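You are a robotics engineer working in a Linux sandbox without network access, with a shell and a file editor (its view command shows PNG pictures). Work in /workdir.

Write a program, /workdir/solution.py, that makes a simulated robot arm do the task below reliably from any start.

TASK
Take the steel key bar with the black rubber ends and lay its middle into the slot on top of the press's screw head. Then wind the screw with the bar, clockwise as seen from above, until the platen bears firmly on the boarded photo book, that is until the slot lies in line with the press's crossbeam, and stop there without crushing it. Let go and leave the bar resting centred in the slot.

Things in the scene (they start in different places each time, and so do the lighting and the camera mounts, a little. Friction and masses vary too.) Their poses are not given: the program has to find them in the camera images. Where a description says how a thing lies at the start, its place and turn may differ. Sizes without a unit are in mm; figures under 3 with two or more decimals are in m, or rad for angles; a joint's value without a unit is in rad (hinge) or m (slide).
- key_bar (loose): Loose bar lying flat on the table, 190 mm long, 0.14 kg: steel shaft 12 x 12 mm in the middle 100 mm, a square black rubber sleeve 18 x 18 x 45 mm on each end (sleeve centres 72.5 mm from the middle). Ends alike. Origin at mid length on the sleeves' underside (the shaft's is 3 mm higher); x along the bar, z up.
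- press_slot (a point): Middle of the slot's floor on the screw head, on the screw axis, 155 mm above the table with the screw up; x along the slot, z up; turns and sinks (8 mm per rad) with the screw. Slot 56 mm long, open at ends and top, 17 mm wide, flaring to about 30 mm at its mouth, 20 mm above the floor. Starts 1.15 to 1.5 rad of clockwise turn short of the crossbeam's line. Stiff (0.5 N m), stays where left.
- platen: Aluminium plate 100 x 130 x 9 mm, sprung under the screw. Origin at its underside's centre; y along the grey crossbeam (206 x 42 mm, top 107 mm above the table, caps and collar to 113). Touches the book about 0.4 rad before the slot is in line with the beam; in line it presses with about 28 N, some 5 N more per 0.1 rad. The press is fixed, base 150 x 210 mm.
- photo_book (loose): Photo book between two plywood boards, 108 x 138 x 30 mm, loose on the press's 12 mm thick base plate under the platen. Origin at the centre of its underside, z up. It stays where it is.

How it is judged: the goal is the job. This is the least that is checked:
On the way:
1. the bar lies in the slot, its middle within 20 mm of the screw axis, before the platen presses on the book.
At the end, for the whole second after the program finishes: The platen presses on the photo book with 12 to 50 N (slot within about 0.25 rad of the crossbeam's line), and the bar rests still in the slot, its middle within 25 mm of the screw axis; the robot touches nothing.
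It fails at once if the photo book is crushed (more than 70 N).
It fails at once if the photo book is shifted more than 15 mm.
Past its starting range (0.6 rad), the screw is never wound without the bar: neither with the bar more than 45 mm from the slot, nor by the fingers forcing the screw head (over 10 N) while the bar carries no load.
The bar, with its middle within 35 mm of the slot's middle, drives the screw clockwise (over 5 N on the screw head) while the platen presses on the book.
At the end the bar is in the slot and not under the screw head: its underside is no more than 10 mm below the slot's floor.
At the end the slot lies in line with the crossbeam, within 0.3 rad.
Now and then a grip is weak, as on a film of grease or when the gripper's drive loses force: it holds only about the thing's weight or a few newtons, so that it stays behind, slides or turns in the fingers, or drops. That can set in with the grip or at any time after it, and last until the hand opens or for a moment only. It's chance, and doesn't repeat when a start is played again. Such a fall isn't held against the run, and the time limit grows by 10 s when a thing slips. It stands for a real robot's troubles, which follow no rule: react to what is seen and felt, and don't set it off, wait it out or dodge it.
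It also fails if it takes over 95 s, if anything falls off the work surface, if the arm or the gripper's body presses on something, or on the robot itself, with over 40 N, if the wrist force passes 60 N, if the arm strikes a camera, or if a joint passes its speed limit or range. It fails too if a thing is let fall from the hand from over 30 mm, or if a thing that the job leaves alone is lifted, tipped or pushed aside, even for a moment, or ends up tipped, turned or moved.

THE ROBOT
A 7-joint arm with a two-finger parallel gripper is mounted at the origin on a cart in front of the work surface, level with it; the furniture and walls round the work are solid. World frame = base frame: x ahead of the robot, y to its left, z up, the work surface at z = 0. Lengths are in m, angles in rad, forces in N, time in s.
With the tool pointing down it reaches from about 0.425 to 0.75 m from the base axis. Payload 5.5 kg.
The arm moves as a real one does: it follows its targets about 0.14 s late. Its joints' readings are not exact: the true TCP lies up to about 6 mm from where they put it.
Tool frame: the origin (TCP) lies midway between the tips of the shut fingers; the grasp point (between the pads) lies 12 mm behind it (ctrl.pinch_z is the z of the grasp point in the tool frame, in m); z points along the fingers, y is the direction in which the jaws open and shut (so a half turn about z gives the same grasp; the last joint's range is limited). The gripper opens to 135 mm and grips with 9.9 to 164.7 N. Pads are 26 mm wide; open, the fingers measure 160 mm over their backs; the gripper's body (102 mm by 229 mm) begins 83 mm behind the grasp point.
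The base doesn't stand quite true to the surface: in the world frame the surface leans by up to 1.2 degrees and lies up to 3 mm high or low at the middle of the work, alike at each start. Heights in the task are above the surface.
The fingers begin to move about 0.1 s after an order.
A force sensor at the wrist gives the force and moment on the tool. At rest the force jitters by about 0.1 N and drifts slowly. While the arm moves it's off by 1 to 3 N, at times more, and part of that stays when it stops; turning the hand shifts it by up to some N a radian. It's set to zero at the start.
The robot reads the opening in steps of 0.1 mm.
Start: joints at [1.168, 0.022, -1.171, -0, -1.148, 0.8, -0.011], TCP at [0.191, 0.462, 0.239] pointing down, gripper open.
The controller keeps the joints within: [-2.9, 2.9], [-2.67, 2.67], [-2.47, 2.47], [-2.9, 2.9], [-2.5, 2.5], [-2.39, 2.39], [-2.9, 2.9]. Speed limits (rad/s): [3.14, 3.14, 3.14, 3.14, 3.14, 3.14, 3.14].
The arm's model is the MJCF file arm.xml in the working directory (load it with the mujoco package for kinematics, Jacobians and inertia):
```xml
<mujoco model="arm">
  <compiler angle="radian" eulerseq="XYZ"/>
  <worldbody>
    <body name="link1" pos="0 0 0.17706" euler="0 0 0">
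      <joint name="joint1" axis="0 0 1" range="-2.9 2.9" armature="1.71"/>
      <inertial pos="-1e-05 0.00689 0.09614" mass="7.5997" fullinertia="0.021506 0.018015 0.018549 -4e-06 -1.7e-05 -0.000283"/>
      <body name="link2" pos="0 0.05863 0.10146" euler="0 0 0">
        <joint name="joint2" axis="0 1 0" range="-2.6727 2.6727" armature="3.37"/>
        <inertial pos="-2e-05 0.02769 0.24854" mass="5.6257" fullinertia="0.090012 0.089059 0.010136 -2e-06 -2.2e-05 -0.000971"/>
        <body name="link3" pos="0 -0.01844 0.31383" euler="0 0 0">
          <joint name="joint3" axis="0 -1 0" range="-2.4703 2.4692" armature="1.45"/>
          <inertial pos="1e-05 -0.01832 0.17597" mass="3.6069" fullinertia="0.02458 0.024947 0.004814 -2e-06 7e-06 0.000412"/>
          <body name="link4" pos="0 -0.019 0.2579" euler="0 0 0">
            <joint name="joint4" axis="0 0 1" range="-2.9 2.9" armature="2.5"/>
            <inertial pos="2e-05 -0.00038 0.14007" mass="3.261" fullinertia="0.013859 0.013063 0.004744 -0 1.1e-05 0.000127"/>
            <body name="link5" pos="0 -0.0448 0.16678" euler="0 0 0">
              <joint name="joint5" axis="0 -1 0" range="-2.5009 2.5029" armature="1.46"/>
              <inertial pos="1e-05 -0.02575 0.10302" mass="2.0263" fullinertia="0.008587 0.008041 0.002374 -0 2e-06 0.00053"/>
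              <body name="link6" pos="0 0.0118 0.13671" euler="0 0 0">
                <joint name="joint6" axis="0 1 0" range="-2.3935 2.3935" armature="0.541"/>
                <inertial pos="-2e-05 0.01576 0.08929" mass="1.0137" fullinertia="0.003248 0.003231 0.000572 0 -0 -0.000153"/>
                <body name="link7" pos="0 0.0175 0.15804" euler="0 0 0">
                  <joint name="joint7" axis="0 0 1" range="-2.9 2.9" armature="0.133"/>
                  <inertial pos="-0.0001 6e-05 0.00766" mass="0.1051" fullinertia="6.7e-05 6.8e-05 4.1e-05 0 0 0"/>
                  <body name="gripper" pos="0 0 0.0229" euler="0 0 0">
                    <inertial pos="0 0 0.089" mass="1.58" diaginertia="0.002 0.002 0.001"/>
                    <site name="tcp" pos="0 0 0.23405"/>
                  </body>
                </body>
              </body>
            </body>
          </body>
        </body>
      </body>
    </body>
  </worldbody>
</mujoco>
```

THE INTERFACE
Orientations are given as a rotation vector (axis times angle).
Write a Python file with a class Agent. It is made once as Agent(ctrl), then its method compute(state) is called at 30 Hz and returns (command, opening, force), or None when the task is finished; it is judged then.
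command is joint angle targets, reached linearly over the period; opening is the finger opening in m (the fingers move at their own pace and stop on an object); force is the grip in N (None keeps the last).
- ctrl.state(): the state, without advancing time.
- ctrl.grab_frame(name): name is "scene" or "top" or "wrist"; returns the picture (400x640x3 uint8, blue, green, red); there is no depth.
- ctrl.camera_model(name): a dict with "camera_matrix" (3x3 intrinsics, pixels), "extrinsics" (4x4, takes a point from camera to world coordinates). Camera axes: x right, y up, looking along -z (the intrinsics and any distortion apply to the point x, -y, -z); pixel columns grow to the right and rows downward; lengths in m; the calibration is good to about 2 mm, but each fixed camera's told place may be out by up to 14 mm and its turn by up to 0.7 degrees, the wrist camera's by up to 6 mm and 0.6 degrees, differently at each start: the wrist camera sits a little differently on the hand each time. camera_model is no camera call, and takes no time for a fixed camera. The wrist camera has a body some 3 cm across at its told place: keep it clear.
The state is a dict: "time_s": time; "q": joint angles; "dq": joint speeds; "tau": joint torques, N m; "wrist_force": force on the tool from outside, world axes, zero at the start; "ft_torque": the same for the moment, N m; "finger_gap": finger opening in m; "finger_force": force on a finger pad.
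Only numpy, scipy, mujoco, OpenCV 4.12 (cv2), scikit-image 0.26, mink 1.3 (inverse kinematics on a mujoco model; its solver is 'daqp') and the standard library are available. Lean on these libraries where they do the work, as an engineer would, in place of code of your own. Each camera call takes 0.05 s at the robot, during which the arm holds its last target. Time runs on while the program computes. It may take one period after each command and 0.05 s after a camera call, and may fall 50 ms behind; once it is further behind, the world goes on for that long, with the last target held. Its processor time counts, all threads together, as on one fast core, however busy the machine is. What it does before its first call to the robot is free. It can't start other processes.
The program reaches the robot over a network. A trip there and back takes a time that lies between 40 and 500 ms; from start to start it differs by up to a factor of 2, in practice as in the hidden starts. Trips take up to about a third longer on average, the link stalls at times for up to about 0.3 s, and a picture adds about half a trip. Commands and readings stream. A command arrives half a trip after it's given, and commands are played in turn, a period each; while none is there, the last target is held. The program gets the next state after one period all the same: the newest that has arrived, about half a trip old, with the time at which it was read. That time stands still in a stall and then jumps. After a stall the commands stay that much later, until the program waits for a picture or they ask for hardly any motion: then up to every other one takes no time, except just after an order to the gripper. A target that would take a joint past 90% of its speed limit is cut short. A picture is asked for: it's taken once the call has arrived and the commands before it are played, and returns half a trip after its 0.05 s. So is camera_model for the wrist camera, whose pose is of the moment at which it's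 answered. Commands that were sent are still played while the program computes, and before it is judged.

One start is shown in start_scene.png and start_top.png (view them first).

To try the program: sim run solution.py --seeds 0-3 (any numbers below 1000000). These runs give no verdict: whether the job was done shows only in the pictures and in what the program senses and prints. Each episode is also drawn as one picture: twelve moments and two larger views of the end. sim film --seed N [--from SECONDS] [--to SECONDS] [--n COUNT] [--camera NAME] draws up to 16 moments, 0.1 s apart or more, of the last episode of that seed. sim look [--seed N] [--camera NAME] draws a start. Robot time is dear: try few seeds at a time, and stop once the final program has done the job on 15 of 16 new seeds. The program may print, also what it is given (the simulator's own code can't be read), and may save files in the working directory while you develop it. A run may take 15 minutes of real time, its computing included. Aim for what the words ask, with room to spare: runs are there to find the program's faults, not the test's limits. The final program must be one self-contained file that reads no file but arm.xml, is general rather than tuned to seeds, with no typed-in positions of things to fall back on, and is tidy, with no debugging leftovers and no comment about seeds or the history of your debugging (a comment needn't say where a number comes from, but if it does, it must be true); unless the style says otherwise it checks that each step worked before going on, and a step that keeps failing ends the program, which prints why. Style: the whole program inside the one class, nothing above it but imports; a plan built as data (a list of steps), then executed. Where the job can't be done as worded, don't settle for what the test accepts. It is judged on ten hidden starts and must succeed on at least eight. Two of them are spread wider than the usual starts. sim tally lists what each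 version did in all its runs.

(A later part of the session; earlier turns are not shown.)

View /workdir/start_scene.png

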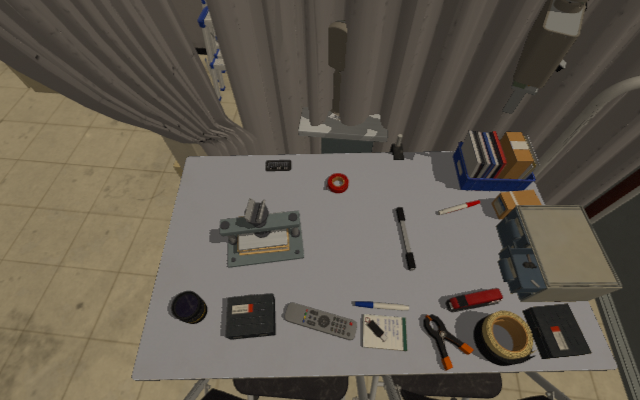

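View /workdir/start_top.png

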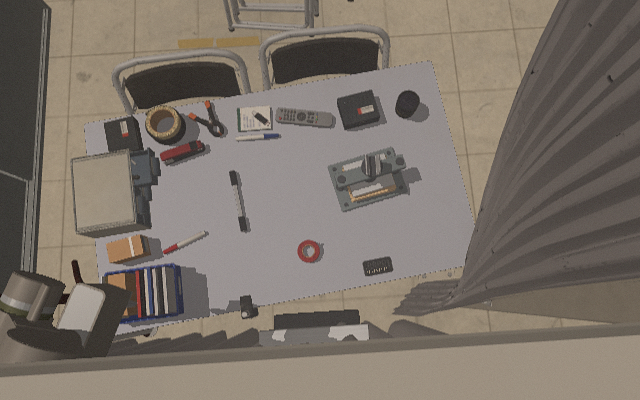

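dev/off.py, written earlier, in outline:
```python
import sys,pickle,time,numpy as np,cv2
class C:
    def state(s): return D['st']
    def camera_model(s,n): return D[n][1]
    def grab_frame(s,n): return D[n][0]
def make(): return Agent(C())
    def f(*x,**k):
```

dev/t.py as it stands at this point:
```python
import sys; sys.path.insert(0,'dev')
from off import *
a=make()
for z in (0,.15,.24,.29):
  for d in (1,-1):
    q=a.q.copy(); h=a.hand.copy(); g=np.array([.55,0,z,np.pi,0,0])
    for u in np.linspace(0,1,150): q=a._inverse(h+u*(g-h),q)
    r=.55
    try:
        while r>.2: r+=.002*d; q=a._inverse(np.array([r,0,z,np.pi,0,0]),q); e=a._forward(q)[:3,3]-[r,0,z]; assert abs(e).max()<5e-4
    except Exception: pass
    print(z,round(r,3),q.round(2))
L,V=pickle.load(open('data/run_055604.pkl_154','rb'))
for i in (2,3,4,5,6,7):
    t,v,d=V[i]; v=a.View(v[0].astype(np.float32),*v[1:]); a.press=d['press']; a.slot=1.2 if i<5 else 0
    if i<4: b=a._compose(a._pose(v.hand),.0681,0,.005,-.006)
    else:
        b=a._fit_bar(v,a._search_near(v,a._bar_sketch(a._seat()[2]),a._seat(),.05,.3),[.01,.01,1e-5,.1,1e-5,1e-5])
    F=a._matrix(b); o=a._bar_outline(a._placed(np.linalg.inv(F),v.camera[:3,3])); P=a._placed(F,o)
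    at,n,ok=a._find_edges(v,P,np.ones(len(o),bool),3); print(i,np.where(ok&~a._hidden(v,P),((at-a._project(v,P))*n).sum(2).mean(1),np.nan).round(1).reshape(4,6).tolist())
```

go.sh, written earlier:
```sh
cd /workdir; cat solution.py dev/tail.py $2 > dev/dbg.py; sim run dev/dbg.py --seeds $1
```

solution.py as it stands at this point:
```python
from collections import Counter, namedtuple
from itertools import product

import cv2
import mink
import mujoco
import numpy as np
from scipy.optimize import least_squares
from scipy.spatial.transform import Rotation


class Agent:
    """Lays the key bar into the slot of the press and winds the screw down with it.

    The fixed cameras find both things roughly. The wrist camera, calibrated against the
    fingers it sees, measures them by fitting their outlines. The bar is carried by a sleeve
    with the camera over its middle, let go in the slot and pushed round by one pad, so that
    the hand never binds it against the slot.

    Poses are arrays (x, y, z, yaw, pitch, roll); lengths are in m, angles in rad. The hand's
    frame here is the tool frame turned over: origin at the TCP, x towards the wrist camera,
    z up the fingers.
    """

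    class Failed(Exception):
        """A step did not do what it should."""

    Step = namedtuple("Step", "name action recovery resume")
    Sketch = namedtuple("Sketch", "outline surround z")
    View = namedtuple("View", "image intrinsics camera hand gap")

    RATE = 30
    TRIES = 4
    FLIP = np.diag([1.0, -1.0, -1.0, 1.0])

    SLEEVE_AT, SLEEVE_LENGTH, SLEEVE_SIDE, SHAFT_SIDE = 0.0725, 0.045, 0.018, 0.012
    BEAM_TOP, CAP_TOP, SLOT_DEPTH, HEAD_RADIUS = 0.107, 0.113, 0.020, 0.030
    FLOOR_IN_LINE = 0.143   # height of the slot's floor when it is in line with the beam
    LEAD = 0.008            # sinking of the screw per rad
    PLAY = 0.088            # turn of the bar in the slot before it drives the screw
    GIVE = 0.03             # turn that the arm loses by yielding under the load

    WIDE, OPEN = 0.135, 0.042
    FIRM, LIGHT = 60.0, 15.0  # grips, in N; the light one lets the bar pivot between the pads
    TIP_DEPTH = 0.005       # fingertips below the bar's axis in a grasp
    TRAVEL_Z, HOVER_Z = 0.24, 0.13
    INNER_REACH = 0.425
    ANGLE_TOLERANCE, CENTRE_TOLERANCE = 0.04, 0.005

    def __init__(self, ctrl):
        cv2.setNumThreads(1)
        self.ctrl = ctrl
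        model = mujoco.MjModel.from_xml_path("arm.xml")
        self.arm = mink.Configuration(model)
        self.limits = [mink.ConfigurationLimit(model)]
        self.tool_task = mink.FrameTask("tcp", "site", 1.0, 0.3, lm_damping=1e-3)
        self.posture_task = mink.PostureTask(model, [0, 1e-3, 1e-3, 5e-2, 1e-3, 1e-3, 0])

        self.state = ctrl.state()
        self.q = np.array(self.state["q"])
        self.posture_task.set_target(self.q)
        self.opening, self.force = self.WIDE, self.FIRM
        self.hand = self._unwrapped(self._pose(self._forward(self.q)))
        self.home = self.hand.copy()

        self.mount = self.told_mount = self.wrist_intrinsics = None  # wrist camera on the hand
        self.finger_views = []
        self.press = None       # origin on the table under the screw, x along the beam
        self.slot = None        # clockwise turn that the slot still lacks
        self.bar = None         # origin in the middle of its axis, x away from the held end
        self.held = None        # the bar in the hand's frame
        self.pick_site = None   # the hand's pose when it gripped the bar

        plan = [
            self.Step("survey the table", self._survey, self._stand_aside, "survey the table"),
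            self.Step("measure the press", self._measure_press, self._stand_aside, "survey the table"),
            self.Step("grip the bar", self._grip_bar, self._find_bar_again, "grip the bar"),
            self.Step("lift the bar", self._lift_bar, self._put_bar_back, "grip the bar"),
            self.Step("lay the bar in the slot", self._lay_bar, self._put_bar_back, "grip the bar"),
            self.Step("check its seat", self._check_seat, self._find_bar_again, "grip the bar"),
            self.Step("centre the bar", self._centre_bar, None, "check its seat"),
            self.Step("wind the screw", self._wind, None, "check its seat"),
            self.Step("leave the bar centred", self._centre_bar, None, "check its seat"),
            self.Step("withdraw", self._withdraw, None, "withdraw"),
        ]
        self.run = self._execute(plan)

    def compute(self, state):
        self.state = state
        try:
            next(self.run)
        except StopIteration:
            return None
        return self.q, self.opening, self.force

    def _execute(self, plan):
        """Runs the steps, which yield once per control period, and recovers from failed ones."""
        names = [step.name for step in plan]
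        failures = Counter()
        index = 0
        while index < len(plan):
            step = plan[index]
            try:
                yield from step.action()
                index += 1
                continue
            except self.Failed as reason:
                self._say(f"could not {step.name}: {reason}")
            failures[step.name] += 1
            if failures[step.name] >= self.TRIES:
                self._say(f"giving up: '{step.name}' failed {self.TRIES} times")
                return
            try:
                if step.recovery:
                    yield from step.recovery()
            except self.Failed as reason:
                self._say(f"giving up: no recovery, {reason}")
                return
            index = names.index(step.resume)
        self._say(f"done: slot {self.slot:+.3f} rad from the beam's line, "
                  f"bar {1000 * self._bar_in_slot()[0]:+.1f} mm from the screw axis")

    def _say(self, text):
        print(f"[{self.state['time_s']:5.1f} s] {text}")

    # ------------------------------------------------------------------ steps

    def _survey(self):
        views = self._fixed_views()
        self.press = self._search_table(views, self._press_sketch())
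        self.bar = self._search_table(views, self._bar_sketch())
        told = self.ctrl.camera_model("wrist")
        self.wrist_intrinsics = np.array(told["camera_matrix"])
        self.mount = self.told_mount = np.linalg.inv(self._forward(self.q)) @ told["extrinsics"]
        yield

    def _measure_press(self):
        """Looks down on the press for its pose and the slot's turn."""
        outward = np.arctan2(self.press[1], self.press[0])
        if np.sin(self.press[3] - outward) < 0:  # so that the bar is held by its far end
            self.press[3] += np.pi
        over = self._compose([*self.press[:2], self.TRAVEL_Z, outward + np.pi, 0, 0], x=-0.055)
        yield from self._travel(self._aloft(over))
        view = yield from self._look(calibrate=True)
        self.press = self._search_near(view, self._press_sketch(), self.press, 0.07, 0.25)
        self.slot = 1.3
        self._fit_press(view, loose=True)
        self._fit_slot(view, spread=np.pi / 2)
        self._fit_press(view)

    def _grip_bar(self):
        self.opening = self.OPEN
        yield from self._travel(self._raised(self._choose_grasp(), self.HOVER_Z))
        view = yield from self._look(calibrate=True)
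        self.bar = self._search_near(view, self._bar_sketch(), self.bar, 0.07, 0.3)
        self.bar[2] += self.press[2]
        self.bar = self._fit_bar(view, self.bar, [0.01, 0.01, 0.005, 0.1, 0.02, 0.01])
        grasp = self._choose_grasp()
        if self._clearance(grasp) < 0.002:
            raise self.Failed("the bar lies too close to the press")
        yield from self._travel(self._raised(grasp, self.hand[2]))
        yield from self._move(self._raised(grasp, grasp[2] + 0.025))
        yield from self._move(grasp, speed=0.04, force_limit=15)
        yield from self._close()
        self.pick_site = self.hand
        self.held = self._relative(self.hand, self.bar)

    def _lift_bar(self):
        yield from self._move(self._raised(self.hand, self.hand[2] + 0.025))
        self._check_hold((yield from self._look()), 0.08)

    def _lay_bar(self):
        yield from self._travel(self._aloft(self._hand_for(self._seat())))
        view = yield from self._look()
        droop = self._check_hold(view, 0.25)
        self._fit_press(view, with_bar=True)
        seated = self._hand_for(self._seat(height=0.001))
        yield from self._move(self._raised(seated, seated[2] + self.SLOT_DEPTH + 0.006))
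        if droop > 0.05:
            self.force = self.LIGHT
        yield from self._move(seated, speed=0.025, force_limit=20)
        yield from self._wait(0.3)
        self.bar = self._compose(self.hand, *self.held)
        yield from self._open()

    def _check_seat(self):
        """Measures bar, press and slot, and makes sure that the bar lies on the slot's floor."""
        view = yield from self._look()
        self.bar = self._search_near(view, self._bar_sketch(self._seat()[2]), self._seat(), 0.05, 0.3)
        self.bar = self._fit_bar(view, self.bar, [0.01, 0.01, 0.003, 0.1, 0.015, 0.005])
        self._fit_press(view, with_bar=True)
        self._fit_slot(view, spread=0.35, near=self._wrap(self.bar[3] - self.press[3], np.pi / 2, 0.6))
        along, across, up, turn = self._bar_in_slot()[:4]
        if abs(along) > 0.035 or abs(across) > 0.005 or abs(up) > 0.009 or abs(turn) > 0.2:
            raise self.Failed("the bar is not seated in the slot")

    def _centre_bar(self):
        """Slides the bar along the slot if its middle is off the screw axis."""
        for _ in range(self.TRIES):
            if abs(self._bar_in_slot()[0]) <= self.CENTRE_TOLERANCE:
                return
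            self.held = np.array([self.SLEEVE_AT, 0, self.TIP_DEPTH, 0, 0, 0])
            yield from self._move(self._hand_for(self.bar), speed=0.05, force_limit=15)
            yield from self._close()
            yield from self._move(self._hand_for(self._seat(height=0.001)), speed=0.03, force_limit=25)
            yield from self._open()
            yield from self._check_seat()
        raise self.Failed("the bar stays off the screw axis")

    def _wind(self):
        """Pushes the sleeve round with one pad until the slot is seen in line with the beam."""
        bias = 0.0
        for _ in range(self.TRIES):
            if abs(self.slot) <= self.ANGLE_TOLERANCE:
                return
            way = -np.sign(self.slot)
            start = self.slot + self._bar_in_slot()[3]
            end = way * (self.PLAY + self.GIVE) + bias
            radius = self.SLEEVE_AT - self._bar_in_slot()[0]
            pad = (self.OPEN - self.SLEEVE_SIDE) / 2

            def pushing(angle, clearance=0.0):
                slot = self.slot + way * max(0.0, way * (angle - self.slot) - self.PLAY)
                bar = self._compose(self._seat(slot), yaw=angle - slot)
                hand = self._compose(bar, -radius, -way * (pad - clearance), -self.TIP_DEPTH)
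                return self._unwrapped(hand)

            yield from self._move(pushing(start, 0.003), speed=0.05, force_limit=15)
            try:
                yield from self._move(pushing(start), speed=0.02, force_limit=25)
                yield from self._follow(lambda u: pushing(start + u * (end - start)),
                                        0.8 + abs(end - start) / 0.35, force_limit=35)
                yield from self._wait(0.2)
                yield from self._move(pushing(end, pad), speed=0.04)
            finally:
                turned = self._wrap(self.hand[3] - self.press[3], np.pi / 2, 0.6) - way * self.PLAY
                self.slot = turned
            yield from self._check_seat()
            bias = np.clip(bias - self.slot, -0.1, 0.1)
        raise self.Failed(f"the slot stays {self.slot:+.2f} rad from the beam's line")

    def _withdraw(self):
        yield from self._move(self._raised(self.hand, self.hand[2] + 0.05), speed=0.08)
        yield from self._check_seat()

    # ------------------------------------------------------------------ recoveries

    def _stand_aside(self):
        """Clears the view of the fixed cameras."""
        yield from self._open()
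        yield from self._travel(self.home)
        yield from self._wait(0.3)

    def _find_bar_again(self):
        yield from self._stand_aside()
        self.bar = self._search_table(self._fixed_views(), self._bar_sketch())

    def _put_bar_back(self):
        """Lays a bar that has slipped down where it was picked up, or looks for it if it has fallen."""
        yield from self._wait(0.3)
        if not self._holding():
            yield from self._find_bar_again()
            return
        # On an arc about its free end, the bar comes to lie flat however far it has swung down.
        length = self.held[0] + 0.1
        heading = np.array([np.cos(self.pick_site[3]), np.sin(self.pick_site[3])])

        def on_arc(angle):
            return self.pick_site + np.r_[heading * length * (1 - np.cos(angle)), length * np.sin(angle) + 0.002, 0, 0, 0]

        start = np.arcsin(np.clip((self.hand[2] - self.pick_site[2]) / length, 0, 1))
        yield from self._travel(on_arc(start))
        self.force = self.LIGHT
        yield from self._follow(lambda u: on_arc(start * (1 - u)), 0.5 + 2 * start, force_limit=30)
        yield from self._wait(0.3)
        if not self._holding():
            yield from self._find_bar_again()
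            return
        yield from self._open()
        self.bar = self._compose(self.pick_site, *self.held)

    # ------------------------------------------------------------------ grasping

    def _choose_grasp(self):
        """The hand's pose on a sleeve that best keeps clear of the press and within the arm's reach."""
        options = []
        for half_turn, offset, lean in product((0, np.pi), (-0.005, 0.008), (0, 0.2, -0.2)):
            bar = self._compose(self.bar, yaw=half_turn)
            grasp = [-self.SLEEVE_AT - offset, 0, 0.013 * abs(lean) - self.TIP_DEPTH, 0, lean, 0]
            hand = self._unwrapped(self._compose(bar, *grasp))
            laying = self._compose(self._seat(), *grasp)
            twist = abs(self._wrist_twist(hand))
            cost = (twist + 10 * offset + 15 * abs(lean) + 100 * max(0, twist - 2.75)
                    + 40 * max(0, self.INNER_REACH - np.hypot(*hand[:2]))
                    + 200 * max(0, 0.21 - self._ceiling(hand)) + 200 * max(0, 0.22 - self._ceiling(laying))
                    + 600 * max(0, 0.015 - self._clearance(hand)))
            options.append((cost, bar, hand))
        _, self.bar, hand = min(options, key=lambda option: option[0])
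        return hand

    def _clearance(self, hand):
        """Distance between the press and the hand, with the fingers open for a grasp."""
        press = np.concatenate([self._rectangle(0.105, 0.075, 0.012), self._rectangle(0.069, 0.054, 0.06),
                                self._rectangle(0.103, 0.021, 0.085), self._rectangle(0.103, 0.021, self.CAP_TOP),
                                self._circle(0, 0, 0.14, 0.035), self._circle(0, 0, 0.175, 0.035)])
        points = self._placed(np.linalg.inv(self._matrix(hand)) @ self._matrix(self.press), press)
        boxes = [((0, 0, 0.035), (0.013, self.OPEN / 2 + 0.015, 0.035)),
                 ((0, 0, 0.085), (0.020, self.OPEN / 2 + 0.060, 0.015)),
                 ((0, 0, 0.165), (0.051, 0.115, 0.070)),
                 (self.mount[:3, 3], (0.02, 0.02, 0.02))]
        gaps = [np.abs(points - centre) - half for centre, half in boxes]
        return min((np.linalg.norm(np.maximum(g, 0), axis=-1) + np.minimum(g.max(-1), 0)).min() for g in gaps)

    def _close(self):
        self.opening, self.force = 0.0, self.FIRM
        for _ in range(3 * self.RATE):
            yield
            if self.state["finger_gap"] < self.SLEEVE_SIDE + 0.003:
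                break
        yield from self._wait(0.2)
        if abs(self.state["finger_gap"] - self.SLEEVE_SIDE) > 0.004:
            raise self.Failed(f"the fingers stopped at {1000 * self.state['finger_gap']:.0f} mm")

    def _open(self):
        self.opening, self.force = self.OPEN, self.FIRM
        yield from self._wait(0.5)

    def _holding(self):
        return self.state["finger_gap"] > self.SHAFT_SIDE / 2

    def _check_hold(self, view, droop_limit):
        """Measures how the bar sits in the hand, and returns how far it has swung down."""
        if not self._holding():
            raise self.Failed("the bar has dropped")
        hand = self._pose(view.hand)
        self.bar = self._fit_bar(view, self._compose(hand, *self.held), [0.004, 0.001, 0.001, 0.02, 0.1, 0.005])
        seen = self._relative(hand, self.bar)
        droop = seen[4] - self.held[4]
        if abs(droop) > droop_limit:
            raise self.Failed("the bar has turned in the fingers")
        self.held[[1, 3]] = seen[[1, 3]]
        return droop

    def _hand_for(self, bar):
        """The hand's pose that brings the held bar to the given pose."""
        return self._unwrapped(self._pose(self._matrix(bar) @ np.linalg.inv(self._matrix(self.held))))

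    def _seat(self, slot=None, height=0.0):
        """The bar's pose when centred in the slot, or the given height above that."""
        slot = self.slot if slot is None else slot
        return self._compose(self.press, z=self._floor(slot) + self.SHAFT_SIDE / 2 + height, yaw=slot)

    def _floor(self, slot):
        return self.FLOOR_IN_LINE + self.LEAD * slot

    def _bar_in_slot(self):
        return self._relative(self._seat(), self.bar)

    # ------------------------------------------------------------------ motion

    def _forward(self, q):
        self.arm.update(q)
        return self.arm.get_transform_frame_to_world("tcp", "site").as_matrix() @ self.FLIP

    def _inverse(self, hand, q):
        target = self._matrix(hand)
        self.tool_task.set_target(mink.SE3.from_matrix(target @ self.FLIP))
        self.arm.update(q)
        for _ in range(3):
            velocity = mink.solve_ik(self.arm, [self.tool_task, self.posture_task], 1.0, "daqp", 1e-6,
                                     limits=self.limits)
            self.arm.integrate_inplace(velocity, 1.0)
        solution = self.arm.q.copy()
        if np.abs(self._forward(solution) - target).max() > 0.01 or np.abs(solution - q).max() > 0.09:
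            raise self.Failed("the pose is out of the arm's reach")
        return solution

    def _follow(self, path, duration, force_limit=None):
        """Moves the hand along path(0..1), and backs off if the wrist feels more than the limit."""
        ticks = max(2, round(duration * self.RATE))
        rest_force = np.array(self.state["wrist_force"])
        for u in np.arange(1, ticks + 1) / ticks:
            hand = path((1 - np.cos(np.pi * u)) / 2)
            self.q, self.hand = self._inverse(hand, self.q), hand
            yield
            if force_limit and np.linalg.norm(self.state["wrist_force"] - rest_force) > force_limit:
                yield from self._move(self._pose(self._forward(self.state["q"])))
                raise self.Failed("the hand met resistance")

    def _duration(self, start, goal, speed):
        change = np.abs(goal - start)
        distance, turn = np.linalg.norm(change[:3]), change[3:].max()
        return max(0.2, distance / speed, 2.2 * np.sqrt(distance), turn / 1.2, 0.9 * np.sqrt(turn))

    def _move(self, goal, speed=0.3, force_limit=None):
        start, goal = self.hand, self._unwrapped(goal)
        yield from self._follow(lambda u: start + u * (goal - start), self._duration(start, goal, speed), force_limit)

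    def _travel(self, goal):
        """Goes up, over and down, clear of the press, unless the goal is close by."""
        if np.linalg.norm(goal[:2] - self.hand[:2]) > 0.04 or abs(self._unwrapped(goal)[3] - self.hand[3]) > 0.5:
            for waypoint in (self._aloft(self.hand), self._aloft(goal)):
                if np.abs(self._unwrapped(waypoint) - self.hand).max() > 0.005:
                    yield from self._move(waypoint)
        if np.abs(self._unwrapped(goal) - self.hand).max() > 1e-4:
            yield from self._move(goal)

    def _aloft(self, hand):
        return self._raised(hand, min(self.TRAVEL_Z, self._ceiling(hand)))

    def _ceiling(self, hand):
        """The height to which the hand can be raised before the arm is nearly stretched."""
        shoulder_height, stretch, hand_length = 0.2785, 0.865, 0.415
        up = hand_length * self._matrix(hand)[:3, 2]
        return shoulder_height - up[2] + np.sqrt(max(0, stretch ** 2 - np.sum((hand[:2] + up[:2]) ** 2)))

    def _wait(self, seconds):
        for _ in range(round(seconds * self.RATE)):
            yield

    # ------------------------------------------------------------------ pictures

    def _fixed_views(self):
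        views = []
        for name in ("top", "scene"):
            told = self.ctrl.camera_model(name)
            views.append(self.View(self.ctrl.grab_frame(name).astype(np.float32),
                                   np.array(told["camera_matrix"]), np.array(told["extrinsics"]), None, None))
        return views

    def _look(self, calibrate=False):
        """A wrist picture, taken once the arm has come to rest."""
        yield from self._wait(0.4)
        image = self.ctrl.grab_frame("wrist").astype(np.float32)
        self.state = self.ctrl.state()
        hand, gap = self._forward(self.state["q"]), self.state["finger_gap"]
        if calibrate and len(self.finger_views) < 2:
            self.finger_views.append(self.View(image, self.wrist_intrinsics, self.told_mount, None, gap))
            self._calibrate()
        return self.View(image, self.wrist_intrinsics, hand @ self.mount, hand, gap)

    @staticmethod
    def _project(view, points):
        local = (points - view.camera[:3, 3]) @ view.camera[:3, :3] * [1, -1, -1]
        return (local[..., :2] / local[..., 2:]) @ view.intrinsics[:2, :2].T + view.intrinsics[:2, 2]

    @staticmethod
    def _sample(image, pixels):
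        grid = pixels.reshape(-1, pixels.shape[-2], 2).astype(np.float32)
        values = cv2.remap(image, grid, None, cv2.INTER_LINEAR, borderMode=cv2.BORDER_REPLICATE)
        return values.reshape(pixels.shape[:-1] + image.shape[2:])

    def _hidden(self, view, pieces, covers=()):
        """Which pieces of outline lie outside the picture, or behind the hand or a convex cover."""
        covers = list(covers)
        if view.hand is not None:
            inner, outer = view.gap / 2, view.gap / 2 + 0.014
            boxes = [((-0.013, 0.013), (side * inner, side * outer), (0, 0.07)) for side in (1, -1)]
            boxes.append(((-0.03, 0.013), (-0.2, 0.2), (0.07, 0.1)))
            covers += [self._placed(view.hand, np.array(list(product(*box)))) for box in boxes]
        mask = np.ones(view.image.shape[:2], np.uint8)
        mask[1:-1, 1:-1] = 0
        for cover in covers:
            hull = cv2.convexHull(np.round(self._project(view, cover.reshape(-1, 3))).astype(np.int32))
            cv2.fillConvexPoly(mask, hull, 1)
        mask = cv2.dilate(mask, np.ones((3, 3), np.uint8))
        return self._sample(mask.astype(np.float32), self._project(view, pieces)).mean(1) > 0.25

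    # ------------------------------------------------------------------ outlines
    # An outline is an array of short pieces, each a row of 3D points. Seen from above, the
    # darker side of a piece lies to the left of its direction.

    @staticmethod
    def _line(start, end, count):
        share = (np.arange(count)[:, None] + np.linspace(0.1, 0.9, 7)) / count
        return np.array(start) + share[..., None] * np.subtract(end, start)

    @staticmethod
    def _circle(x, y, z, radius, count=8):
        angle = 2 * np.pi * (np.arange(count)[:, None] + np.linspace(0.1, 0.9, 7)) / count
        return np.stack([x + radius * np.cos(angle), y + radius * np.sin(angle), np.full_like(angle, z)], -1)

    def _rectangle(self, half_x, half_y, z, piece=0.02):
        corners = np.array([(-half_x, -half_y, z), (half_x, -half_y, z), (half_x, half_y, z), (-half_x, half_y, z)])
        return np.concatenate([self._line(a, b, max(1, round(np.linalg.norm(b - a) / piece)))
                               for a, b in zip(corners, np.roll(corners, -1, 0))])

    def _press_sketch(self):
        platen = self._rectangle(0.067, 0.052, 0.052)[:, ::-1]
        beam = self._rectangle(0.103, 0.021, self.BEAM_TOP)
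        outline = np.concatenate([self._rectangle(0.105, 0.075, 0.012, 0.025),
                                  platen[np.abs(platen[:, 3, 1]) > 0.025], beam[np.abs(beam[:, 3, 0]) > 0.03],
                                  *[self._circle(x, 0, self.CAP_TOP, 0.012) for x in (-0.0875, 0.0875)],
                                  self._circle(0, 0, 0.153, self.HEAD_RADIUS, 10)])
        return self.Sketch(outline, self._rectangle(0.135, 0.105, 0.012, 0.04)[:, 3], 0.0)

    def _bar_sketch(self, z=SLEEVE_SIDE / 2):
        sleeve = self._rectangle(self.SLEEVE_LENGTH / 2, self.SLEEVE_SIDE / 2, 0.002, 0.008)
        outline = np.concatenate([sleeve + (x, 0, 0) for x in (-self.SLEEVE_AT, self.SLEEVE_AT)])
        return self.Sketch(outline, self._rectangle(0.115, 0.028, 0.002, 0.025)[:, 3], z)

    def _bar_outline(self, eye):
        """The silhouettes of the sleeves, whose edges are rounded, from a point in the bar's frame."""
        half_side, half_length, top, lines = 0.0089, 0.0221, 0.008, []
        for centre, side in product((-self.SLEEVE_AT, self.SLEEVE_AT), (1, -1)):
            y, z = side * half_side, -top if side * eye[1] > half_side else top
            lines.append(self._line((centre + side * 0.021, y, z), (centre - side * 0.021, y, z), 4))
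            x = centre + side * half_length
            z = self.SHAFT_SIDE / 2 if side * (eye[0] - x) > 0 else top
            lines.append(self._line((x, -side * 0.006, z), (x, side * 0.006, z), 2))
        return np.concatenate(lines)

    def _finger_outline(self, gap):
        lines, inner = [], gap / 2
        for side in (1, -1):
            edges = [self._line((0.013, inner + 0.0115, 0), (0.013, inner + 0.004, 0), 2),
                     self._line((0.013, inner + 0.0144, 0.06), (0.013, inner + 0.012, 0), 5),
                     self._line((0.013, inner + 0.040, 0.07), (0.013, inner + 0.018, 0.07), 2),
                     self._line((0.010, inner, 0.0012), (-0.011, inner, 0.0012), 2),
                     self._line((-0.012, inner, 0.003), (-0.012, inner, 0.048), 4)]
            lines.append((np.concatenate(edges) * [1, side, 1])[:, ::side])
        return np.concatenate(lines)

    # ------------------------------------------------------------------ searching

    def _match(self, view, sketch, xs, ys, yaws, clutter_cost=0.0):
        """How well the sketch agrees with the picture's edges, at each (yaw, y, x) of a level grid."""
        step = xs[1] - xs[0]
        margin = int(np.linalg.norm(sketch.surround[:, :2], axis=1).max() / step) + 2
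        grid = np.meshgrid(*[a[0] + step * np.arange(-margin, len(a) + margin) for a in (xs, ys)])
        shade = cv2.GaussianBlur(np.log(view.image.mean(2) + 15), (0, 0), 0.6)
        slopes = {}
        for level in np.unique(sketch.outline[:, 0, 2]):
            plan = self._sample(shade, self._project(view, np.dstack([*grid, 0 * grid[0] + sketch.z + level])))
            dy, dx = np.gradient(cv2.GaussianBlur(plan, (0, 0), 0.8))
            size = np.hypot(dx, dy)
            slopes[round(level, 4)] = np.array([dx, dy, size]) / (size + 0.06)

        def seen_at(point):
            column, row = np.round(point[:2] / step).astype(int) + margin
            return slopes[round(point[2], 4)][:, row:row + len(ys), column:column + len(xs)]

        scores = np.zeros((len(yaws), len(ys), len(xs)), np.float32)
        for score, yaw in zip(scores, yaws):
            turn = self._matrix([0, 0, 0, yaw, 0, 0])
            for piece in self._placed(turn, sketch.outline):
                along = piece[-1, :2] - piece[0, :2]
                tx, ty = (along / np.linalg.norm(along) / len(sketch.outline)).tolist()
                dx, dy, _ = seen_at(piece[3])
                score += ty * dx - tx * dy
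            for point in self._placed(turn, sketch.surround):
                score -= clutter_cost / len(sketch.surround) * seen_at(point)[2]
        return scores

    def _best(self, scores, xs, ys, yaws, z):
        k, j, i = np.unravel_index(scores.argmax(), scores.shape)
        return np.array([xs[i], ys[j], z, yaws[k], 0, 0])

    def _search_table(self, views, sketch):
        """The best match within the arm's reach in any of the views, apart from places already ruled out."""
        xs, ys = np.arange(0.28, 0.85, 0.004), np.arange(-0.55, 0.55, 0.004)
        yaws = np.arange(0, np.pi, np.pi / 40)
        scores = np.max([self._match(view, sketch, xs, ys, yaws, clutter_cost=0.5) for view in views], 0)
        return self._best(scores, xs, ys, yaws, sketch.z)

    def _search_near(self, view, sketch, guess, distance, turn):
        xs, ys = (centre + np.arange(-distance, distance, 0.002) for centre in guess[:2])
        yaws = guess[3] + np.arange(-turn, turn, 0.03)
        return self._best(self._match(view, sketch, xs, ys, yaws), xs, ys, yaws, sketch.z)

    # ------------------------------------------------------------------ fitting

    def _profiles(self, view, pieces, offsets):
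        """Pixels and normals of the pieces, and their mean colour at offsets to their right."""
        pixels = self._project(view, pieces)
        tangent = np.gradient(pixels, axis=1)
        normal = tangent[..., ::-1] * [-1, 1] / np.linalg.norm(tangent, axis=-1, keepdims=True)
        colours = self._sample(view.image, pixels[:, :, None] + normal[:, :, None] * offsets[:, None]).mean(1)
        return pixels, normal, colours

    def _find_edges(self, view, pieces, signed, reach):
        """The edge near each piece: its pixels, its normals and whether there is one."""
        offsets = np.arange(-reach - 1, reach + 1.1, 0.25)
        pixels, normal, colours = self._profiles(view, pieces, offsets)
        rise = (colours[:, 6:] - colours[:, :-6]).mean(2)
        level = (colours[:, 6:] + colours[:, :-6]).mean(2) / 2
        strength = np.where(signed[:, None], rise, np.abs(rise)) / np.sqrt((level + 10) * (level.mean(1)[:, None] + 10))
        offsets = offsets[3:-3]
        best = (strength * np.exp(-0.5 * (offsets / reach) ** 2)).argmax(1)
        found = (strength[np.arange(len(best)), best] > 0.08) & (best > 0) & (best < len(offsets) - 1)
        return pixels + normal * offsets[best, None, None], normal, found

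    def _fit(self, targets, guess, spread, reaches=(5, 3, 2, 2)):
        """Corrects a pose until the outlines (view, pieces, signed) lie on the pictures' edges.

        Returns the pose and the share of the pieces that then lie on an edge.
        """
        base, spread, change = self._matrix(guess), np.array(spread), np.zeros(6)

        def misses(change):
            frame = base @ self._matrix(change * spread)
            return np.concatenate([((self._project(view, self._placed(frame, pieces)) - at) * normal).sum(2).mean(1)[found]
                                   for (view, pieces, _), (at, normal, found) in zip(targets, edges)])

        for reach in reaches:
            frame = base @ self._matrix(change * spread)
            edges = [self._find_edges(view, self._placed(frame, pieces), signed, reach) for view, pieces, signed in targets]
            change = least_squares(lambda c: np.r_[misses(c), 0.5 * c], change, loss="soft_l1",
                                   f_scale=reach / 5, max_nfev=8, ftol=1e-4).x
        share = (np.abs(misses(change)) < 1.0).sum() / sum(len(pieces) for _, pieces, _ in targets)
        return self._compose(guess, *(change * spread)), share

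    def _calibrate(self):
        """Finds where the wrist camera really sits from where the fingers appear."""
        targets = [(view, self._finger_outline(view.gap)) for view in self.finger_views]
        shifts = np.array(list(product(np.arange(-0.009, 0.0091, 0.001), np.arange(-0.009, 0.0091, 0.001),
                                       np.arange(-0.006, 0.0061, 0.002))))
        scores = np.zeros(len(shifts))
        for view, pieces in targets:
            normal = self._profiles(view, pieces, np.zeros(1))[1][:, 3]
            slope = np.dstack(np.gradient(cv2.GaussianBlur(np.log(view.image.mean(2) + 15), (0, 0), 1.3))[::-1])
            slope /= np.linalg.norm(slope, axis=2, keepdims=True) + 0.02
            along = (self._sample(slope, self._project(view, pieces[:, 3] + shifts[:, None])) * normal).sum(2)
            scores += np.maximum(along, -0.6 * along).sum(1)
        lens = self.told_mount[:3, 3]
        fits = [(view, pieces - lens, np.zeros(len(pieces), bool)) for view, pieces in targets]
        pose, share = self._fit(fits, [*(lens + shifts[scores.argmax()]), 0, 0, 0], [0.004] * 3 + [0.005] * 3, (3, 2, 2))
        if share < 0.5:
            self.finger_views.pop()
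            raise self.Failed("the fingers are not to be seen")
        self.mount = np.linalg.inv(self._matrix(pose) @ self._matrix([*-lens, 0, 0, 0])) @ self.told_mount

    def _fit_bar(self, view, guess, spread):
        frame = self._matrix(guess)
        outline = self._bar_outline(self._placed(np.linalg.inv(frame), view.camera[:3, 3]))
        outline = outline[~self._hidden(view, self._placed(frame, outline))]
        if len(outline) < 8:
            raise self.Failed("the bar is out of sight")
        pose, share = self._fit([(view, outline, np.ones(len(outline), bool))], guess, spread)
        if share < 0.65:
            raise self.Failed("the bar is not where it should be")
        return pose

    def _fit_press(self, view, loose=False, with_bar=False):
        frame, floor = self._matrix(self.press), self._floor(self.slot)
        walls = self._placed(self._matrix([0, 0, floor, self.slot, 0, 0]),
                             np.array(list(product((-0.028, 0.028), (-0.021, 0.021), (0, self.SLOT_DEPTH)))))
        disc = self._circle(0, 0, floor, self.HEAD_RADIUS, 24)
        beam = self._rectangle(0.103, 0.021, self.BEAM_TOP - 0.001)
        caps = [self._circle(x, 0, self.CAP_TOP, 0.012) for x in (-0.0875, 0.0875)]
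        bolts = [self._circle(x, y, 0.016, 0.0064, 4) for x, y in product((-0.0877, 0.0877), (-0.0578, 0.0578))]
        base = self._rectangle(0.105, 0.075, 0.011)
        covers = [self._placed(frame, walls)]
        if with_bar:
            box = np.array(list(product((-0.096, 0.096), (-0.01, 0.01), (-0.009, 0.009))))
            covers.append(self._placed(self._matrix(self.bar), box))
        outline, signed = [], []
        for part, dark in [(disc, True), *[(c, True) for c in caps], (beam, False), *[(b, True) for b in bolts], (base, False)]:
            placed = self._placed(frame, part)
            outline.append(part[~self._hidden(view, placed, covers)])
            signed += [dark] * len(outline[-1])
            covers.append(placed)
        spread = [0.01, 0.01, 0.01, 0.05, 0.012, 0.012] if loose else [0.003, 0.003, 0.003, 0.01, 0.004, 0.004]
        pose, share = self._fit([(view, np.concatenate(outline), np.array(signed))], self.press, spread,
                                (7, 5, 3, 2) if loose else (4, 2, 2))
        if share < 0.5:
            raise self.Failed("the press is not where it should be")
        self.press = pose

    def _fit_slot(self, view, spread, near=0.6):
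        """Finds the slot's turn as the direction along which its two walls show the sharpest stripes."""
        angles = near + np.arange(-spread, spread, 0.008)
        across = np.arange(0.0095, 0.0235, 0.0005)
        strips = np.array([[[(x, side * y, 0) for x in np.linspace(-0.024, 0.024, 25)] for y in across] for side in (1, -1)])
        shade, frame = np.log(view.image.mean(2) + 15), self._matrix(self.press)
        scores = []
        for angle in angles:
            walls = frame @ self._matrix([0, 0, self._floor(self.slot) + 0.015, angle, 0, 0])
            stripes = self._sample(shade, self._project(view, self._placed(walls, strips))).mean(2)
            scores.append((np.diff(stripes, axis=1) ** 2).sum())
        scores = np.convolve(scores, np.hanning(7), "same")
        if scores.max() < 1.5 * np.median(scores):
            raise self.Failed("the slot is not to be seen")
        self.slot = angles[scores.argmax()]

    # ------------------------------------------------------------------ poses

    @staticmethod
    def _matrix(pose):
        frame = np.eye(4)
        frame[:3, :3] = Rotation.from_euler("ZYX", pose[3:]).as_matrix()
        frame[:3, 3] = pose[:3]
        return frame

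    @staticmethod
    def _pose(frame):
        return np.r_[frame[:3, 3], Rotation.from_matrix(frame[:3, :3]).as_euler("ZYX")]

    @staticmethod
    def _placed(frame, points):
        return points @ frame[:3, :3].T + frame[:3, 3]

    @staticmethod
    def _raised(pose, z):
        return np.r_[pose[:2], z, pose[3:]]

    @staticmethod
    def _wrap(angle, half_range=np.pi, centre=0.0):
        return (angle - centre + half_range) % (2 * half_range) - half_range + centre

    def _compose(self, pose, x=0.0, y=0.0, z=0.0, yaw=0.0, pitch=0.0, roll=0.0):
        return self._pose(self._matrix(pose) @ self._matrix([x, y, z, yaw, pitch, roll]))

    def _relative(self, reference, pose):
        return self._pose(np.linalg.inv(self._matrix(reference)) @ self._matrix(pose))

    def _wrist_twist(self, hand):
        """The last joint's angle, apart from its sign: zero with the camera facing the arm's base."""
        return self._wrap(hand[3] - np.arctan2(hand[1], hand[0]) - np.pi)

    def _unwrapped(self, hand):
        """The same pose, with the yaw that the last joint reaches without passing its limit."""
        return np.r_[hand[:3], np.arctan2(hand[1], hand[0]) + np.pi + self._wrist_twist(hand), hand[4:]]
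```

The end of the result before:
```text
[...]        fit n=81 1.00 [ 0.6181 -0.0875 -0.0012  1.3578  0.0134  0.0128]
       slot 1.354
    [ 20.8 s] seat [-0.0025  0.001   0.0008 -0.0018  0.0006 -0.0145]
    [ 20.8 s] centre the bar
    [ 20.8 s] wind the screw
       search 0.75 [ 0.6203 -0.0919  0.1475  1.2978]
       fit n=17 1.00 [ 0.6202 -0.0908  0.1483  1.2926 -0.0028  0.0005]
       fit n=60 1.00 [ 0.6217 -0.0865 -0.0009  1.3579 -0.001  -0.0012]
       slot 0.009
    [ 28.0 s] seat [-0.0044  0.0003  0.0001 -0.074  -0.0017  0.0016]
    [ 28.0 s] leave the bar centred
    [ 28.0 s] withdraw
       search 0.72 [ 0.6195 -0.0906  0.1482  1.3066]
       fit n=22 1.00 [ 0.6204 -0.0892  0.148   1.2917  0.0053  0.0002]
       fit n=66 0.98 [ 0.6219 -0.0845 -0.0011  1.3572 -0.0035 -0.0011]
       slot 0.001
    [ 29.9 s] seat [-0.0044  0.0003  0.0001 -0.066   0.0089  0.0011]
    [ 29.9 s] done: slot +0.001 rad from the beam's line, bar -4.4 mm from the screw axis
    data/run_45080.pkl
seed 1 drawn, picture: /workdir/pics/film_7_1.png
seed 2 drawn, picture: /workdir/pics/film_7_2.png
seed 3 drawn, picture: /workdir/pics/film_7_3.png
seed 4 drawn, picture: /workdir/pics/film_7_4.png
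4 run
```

```bash
cd /workdir; cat > dev/cal.py <<'E'
import sys; sys.path.insert(0,'dev')
from off import *
a=make(); out=[]
for f in sys.argv[1:]:
    L,V=pickle.load(open(f,'rb')); d=V[2][2]; a.told_mount=d['told']; a.finger_views=[]; print(f,d['told'][:3,3],V[0][1][1][:2].ravel())
    of=Agent._fit
    def ff(*x,**k):
        r=of(a,*x,**k); print('  start',np.array(x[1][:3])-d['told'][:3,3],'fit',r[0]-np.r_[d['told'][:3,3],0,0,0],'%.2f'%r[1]); return r
    a._fit=ff
    for t,v,_ in V[:2]:
        a.finger_views.append(a.View(v[0].astype(np.float32),v[1],d['told'],None,v[4])); a._calibrate()
    row=[]
    for v in a.finger_views:
        uv=a._project(v._replace(camera=a.mount),a._finger_outline(v.gap)); c=np.array([170,215]); w=380 if v.gap>.1 else 250; c[0]=170 if v.gap>.1 else 230
        im=cv2.resize(cv2.convertScaleAbs(v.image[215:335,c[0]:c[0]+w],alpha=1.4),None,fx=3,fy=3,interpolation=cv2.INTER_NEAREST)
        for p in uv[:,::2].reshape(-1,2): cv2.circle(im,tuple(np.round((p-c+.5)*3-.5).astype(int).tolist()),1,(0,0,255),-1)
        row.append(im)
    out.append(np.hstack(row))
cv2.imwrite('data/a.png',np.vstack(out[:5]))
E
python dev/cal.py data/run_45080.pkl data/run_94746.pkl data/run_68946.pkl data/run_37047.pkl
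```

View /workdir/data/a.png

```text
data/run_45080.pkl [0.0963 0.0184 0.1935] [303.4791   0.     321.2976   0.     303.4791 201.5296]
  start [ 0.002 -0.001 -0.006] fit [ 0.0049 -0.0004 -0.0082  0.0085  0.0198 -0.    ] 0.87
  start [ 0.002 -0.001 -0.006] fit [ 0.0047 -0.0003 -0.0085  0.0087  0.0196 -0.0013] 0.88
data/run_94746.pkl [0.0963 0.0184 0.1935] [303.4791   0.     321.2976   0.     303.4791 201.5296]
  start [ 0.001 -0.001  0.002] fit [ 0.0025 -0.0012  0.0011  0.0027  0.008   0.0025] 1.00
  start [ 0.001 -0.001  0.002] fit [ 0.0024 -0.0022  0.0009  0.0004  0.0081  0.0057] 0.90
data/run_68946.pkl [0.0963 0.0184 0.1935] [303.4791   0.     321.2976   0.     303.4791 201.5296]
  start [-0.004 -0.002  0.   ] fit [-0.0037 -0.0017 -0.0007 -0.0033 -0.0006 -0.0036] 1.00
  start [-0.004 -0.002 -0.002] fit [-0.0038 -0.0021 -0.0009 -0.0045 -0.0006 -0.0028] 1.00
data/run_37047.pkl [0.0963 0.0184 0.1935] [303.4791   0.     321.2976   0.     303.4791 201.5296]
  start [-0.002  0.003  0.   ] fit [-0.0009  0.003   0.0001  0.0046  0.0043  0.0018] 0.90
  start [-0.002  0.003  0.   ] fit [-0.0009  0.0028 -0.0001  0.0037  0.005   0.0021] 0.92
```

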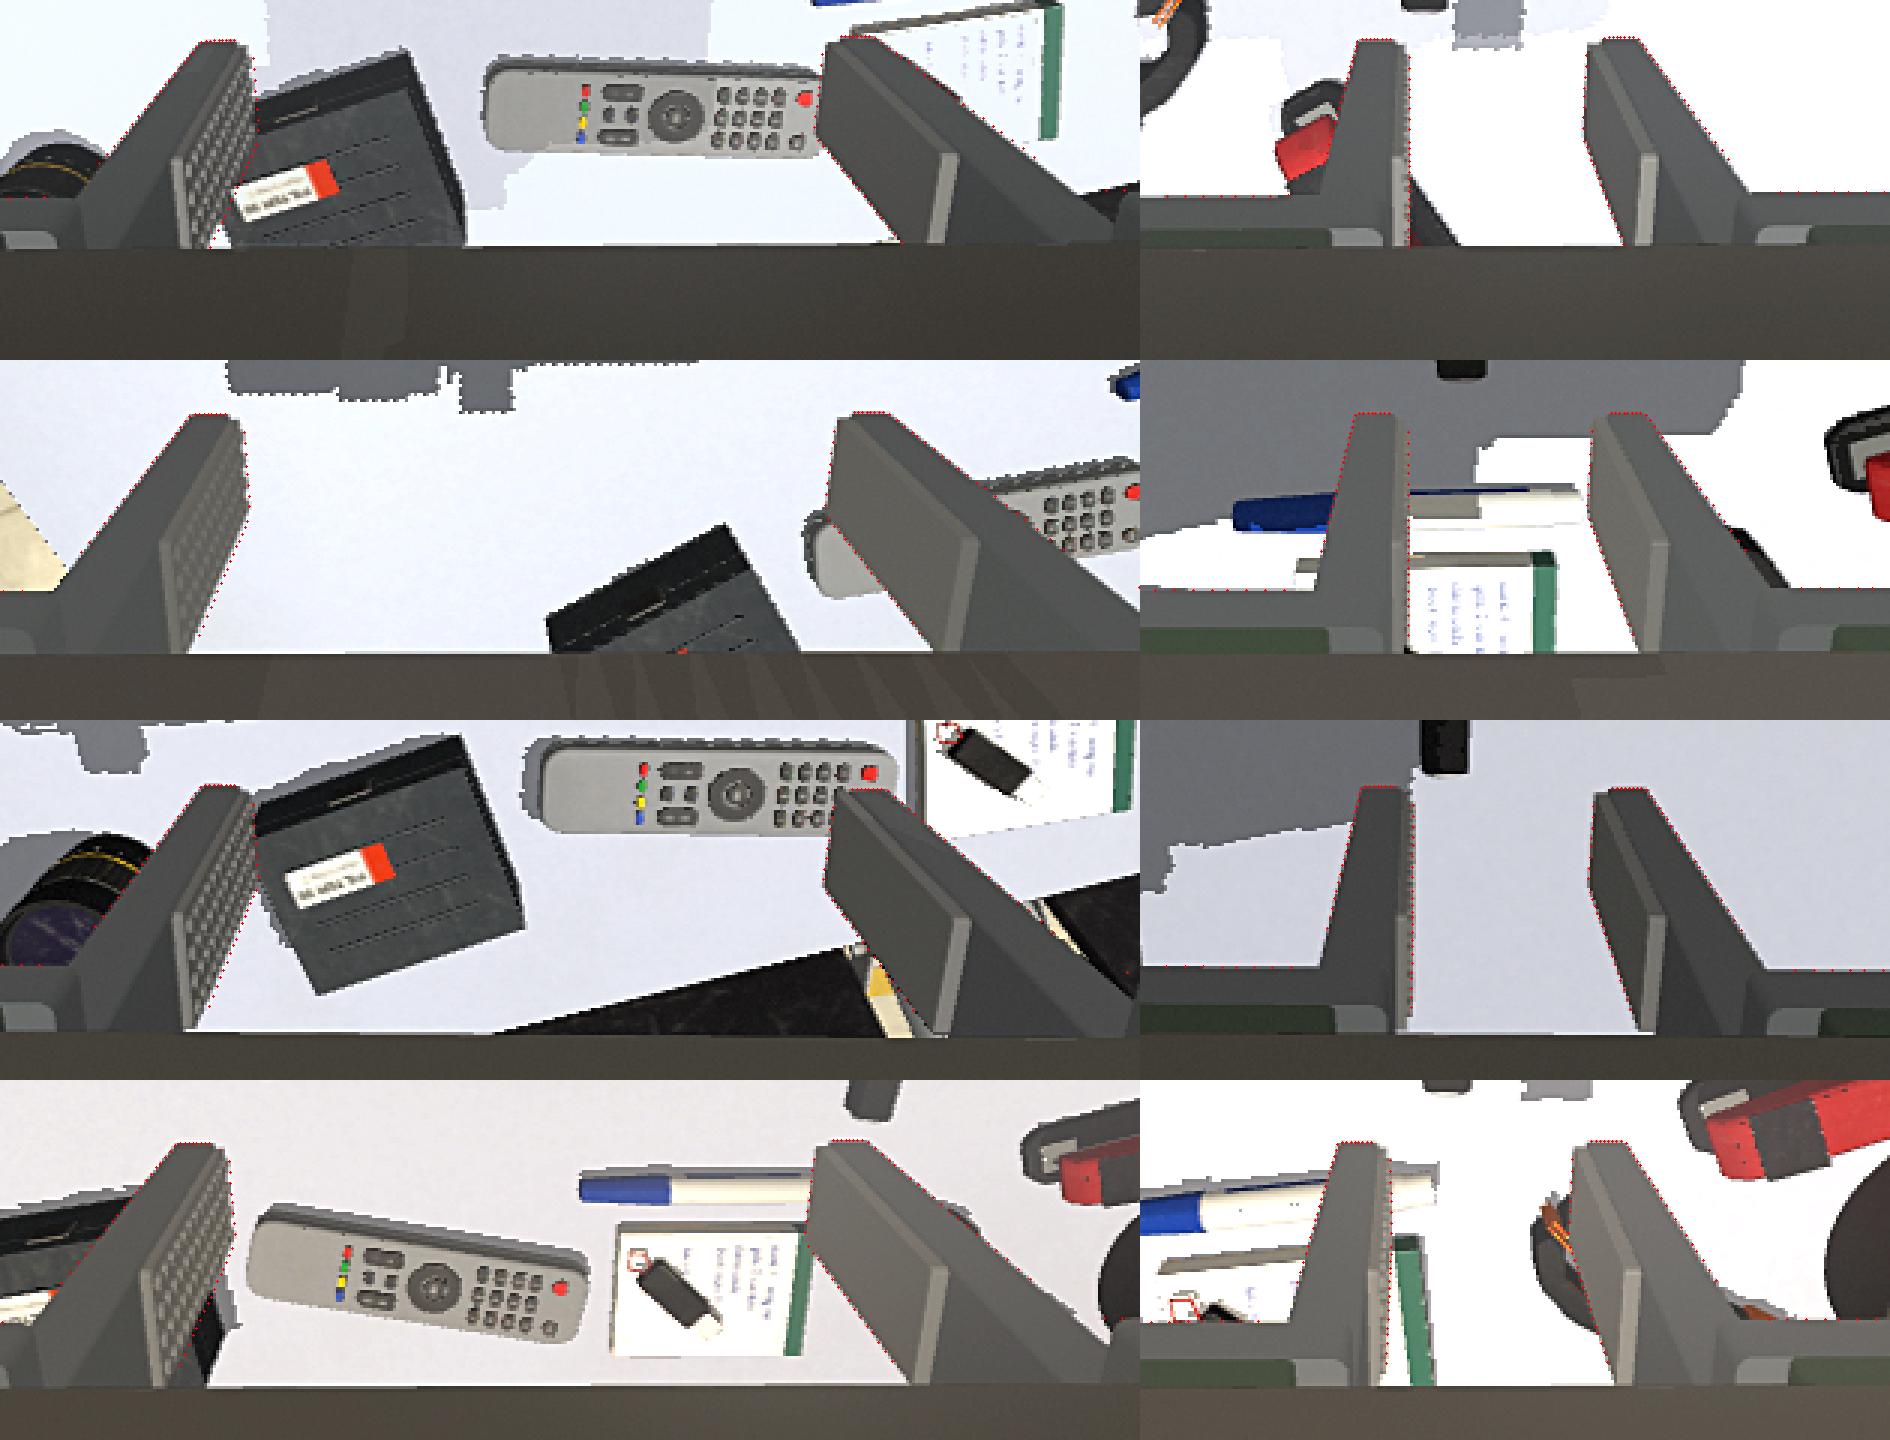

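```bash
cd /workdir; cat > dev/t.py <<'E'
import sys,glob; sys.path.insert(0,'dev')
from off import *
a=make()
for f in sorted(glob.glob('data/run_*')):
    L,V=pickle.load(open(f,'rb')); d=V[2][2]; print(f,(d['mount']-d['told'])[:3,3])
    for t,v,_ in V[1:2]:
        v=a.View(v[0].astype(np.float32),v[1],d['mount'],None,v[4])
        o=a._finger_outline(v.gap); at,n,ok=a._find_edges(v,o,np.zeros(len(o),bool),2); print(np.where(ok,((at-a._project(v,o))*n).sum(2).mean(1),np.nan).round(1).reshape(2,-1))
        g=v.image[285:340,335:360].mean((1,2)); k=np.diff(g).argmin(); row=285+k+.5
        r=v.camera[:3,:3]@(np.linalg.inv(v.intrinsics)@[347,row,1]*[1,-1,-1]); c=v.camera[:3,3]
        print('  row',row,c+r*(.095-c[2])/r[2],c+r*(.051-c[0])/r[0],c+r*(.04-c[0])/r[0])
E
python dev/t.py
```

```text
data/run_055604.pkl_154 [ 0.0022  0.0029 -0.0013]
[[-0.3  0.   0.7  0.5  0.3  0.3  0.3 -0.2  0.   0.   0.   0.8  0.8  0.8  nan]
 [ 0.5  0.5 -1.8  0.   0.   0.   0.  -0.7  0.   0.3  0.3  0.2  0.2  0.  -0.2]]
  row 320.5 [0.0203 0.0113 0.095 ] [0.051  0.0152 0.1332] [0.04   0.0138 0.1195]
data/run_37047.pkl [ 0.0009 -0.0028  0.0001]
[[ 0.   0.   0.3  0.3  0.   0.   0.   0.   nan -0.3  0.  -1.5 -0.3 -0.3 -0.3]
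 [ 0.3  0.3  0.2  0.2  0.2  0.   0.   0.   0.   0.  -0.3 -1.7  0.  -0.3 -0.3]]
  row 316.5 [0.0203 0.0056 0.095 ] [0.051  0.0096 0.1344] [0.04   0.0082 0.1202]
data/run_45080.pkl [-0.0048  0.0003  0.0084]
[[ 0.   0.   0.2 -1.7  0.2  0.   0.  -0.2 -0.2  0.   0.  -0.3 -1.3 -0.5 -0.3]
 [ 0.3  0.3  0.8  0.5  0.2  0.   0.  -0.2  0.   0.3  0.   0.   0.   0.  -0.3]]
  row 296.5 [0.0201 0.009  0.095 ] [0.051  0.0132 0.1413] [0.04   0.0117 0.1248]
data/run_68946.pkl [0.0038 0.0022 0.0009]
[[ 0.   0.   0.2  0.2  0.   0.   0.   0.  -0.2 -0.5 -0.3 -0.2 -0.5 -0.2 -0.2]
 [ 0.   0.   0.3  0.3  0.3  0.   0.   0.   0.   0.   0.   0.   0.   0.   0. ]]
  row 319.5 [0.0204 0.0103 0.095 ] [0.051  0.0142 0.1332] [0.04   0.0128 0.1195]
data/run_94746.pkl [-0.0024  0.0022 -0.001 ]
[[ 0.2  0.   0.2  0.   0.   0.   0.  -0.5  0.   nan  nan -0.2 -0.2 -0.2 -0.2]
 [ 0.   0.  -1.   0.3  0.3  0.3  0.  -0.3  0.   0.   0.   0.   0.   0.   0. ]]
  row 312.5 [0.0202 0.0102 0.095 ] [0.051  0.0146 0.1358] [0.04   0.013  0.1213]
```

```bash
cd /workdir; python - <<'E'
s=open('solution.py').read()
def sub(a,b):
    global s
    assert a in s,a; s=s.replace(a,b)
sub("self.held[[1, 3]] = seen[[1, 3]]","self.held[[0, 1, 3]] = seen[[0, 1, 3]]")
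sub("""        shifts = np.array(list(product(np.arange(-0.009, 0.0091, 0.001), np.arange(-0.009, 0.0091, 0.001),
                                       np.arange(-0.006, 0.0061, 0.002))))""","""        span = np.linspace(-0.01, 0.01, 21)
        shifts = np.array(list(product(span, span, span[::2])))""")
sub("(-0.012, inner, 0.048), 4)","(-0.012, inner, 0.036), 3)")
open('solution.py','w').write(s)
E
cat > dev/q.sh <<'E'
bash /workdir/dev/go.sh $1 $2 > /workdir/data/last.log; cat /workdir/data/last.log >> /workdir/data/all.log; grep -E "^seed.*:.*\(|^seed [0-9]+:|peaks|could not|giving|done:|Error|Trace|data/run|slip|fail|inject" /workdir/data/last.log | sed 's/peaks (forces.*limit)://'
E
bash dev/q.sh 5-12
```

```text
seed 5: ran (33.91 s, 1.02 s of it while the program computed)
   {'wrist_N': 11.08, 'joint_speed': 0.52}
    [ 32.3 s] done: slot -0.003 rad from the beam's line, bar -0.9 mm from the screw axis
    data/run_49400.pkl
seed 6: ran (31.78 s, 1.07 s of it while the program computed)
   {'wrist_N': 8.02, 'joint_speed': 0.47}
    [ 30.2 s] done: slot +0.030 rad from the beam's line, bar -2.3 mm from the screw axis
    data/run_65297.pkl
seed 7: ran (32.11 s, 1.13 s of it while the program computed)
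   {'wrist_N': 9.27, 'joint_speed': 0.34}
    [ 30.5 s] done: slot +0.007 rad from the beam's line, bar -0.6 mm from the screw axis
    data/run_86096.pkl
seed 8: ran (29.92 s, 1.1 s of it while the program computed)
   {'wrist_N': 8.15, 'joint_speed': 0.32}
    [ 28.3 s] done: slot +0.016 rad from the beam's line, bar -1.4 mm from the screw axis
    data/run_40466.pkl
seed 9: ran (30.92 s, 0.99 s of it while the program computed)
   {'wrist_N': 9.2, 'joint_speed': 0.36}
    [ 29.4 s] done: slot +0.019 rad from the beam's line, bar -1.8 mm from the screw axis
    data/run_29811.pkl
seed 10: ran (30.94 s, 1.06 s of it while the program computed)
   {'wrist_N': 9.39, 'joint_speed': 0.47}
    [ 29.4 s] done: slot +0.016 rad from the beam's line, bar -0.6 mm from the screw axis
    data/run_74681.pkl
seed 11: ran (35.18 s, 1.02 s of it while the program computed)
   {'wrist_N': 8.67, 'joint_speed': 0.56}
    [ 33.6 s] done: slot +0.017 rad from the beam's line, bar -3.4 mm from the screw axis
    data/run_46618.pkl
seed 12: ran (31.1 s, 1.13 s of it while the program computed)
   {'wrist_N': 9.11, 'joint_speed': 0.38}
    [ 29.5 s] done: slot +0.000 rad from the beam's line, bar -2.4 mm from the screw axis
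    data/run_84971.pkl
```

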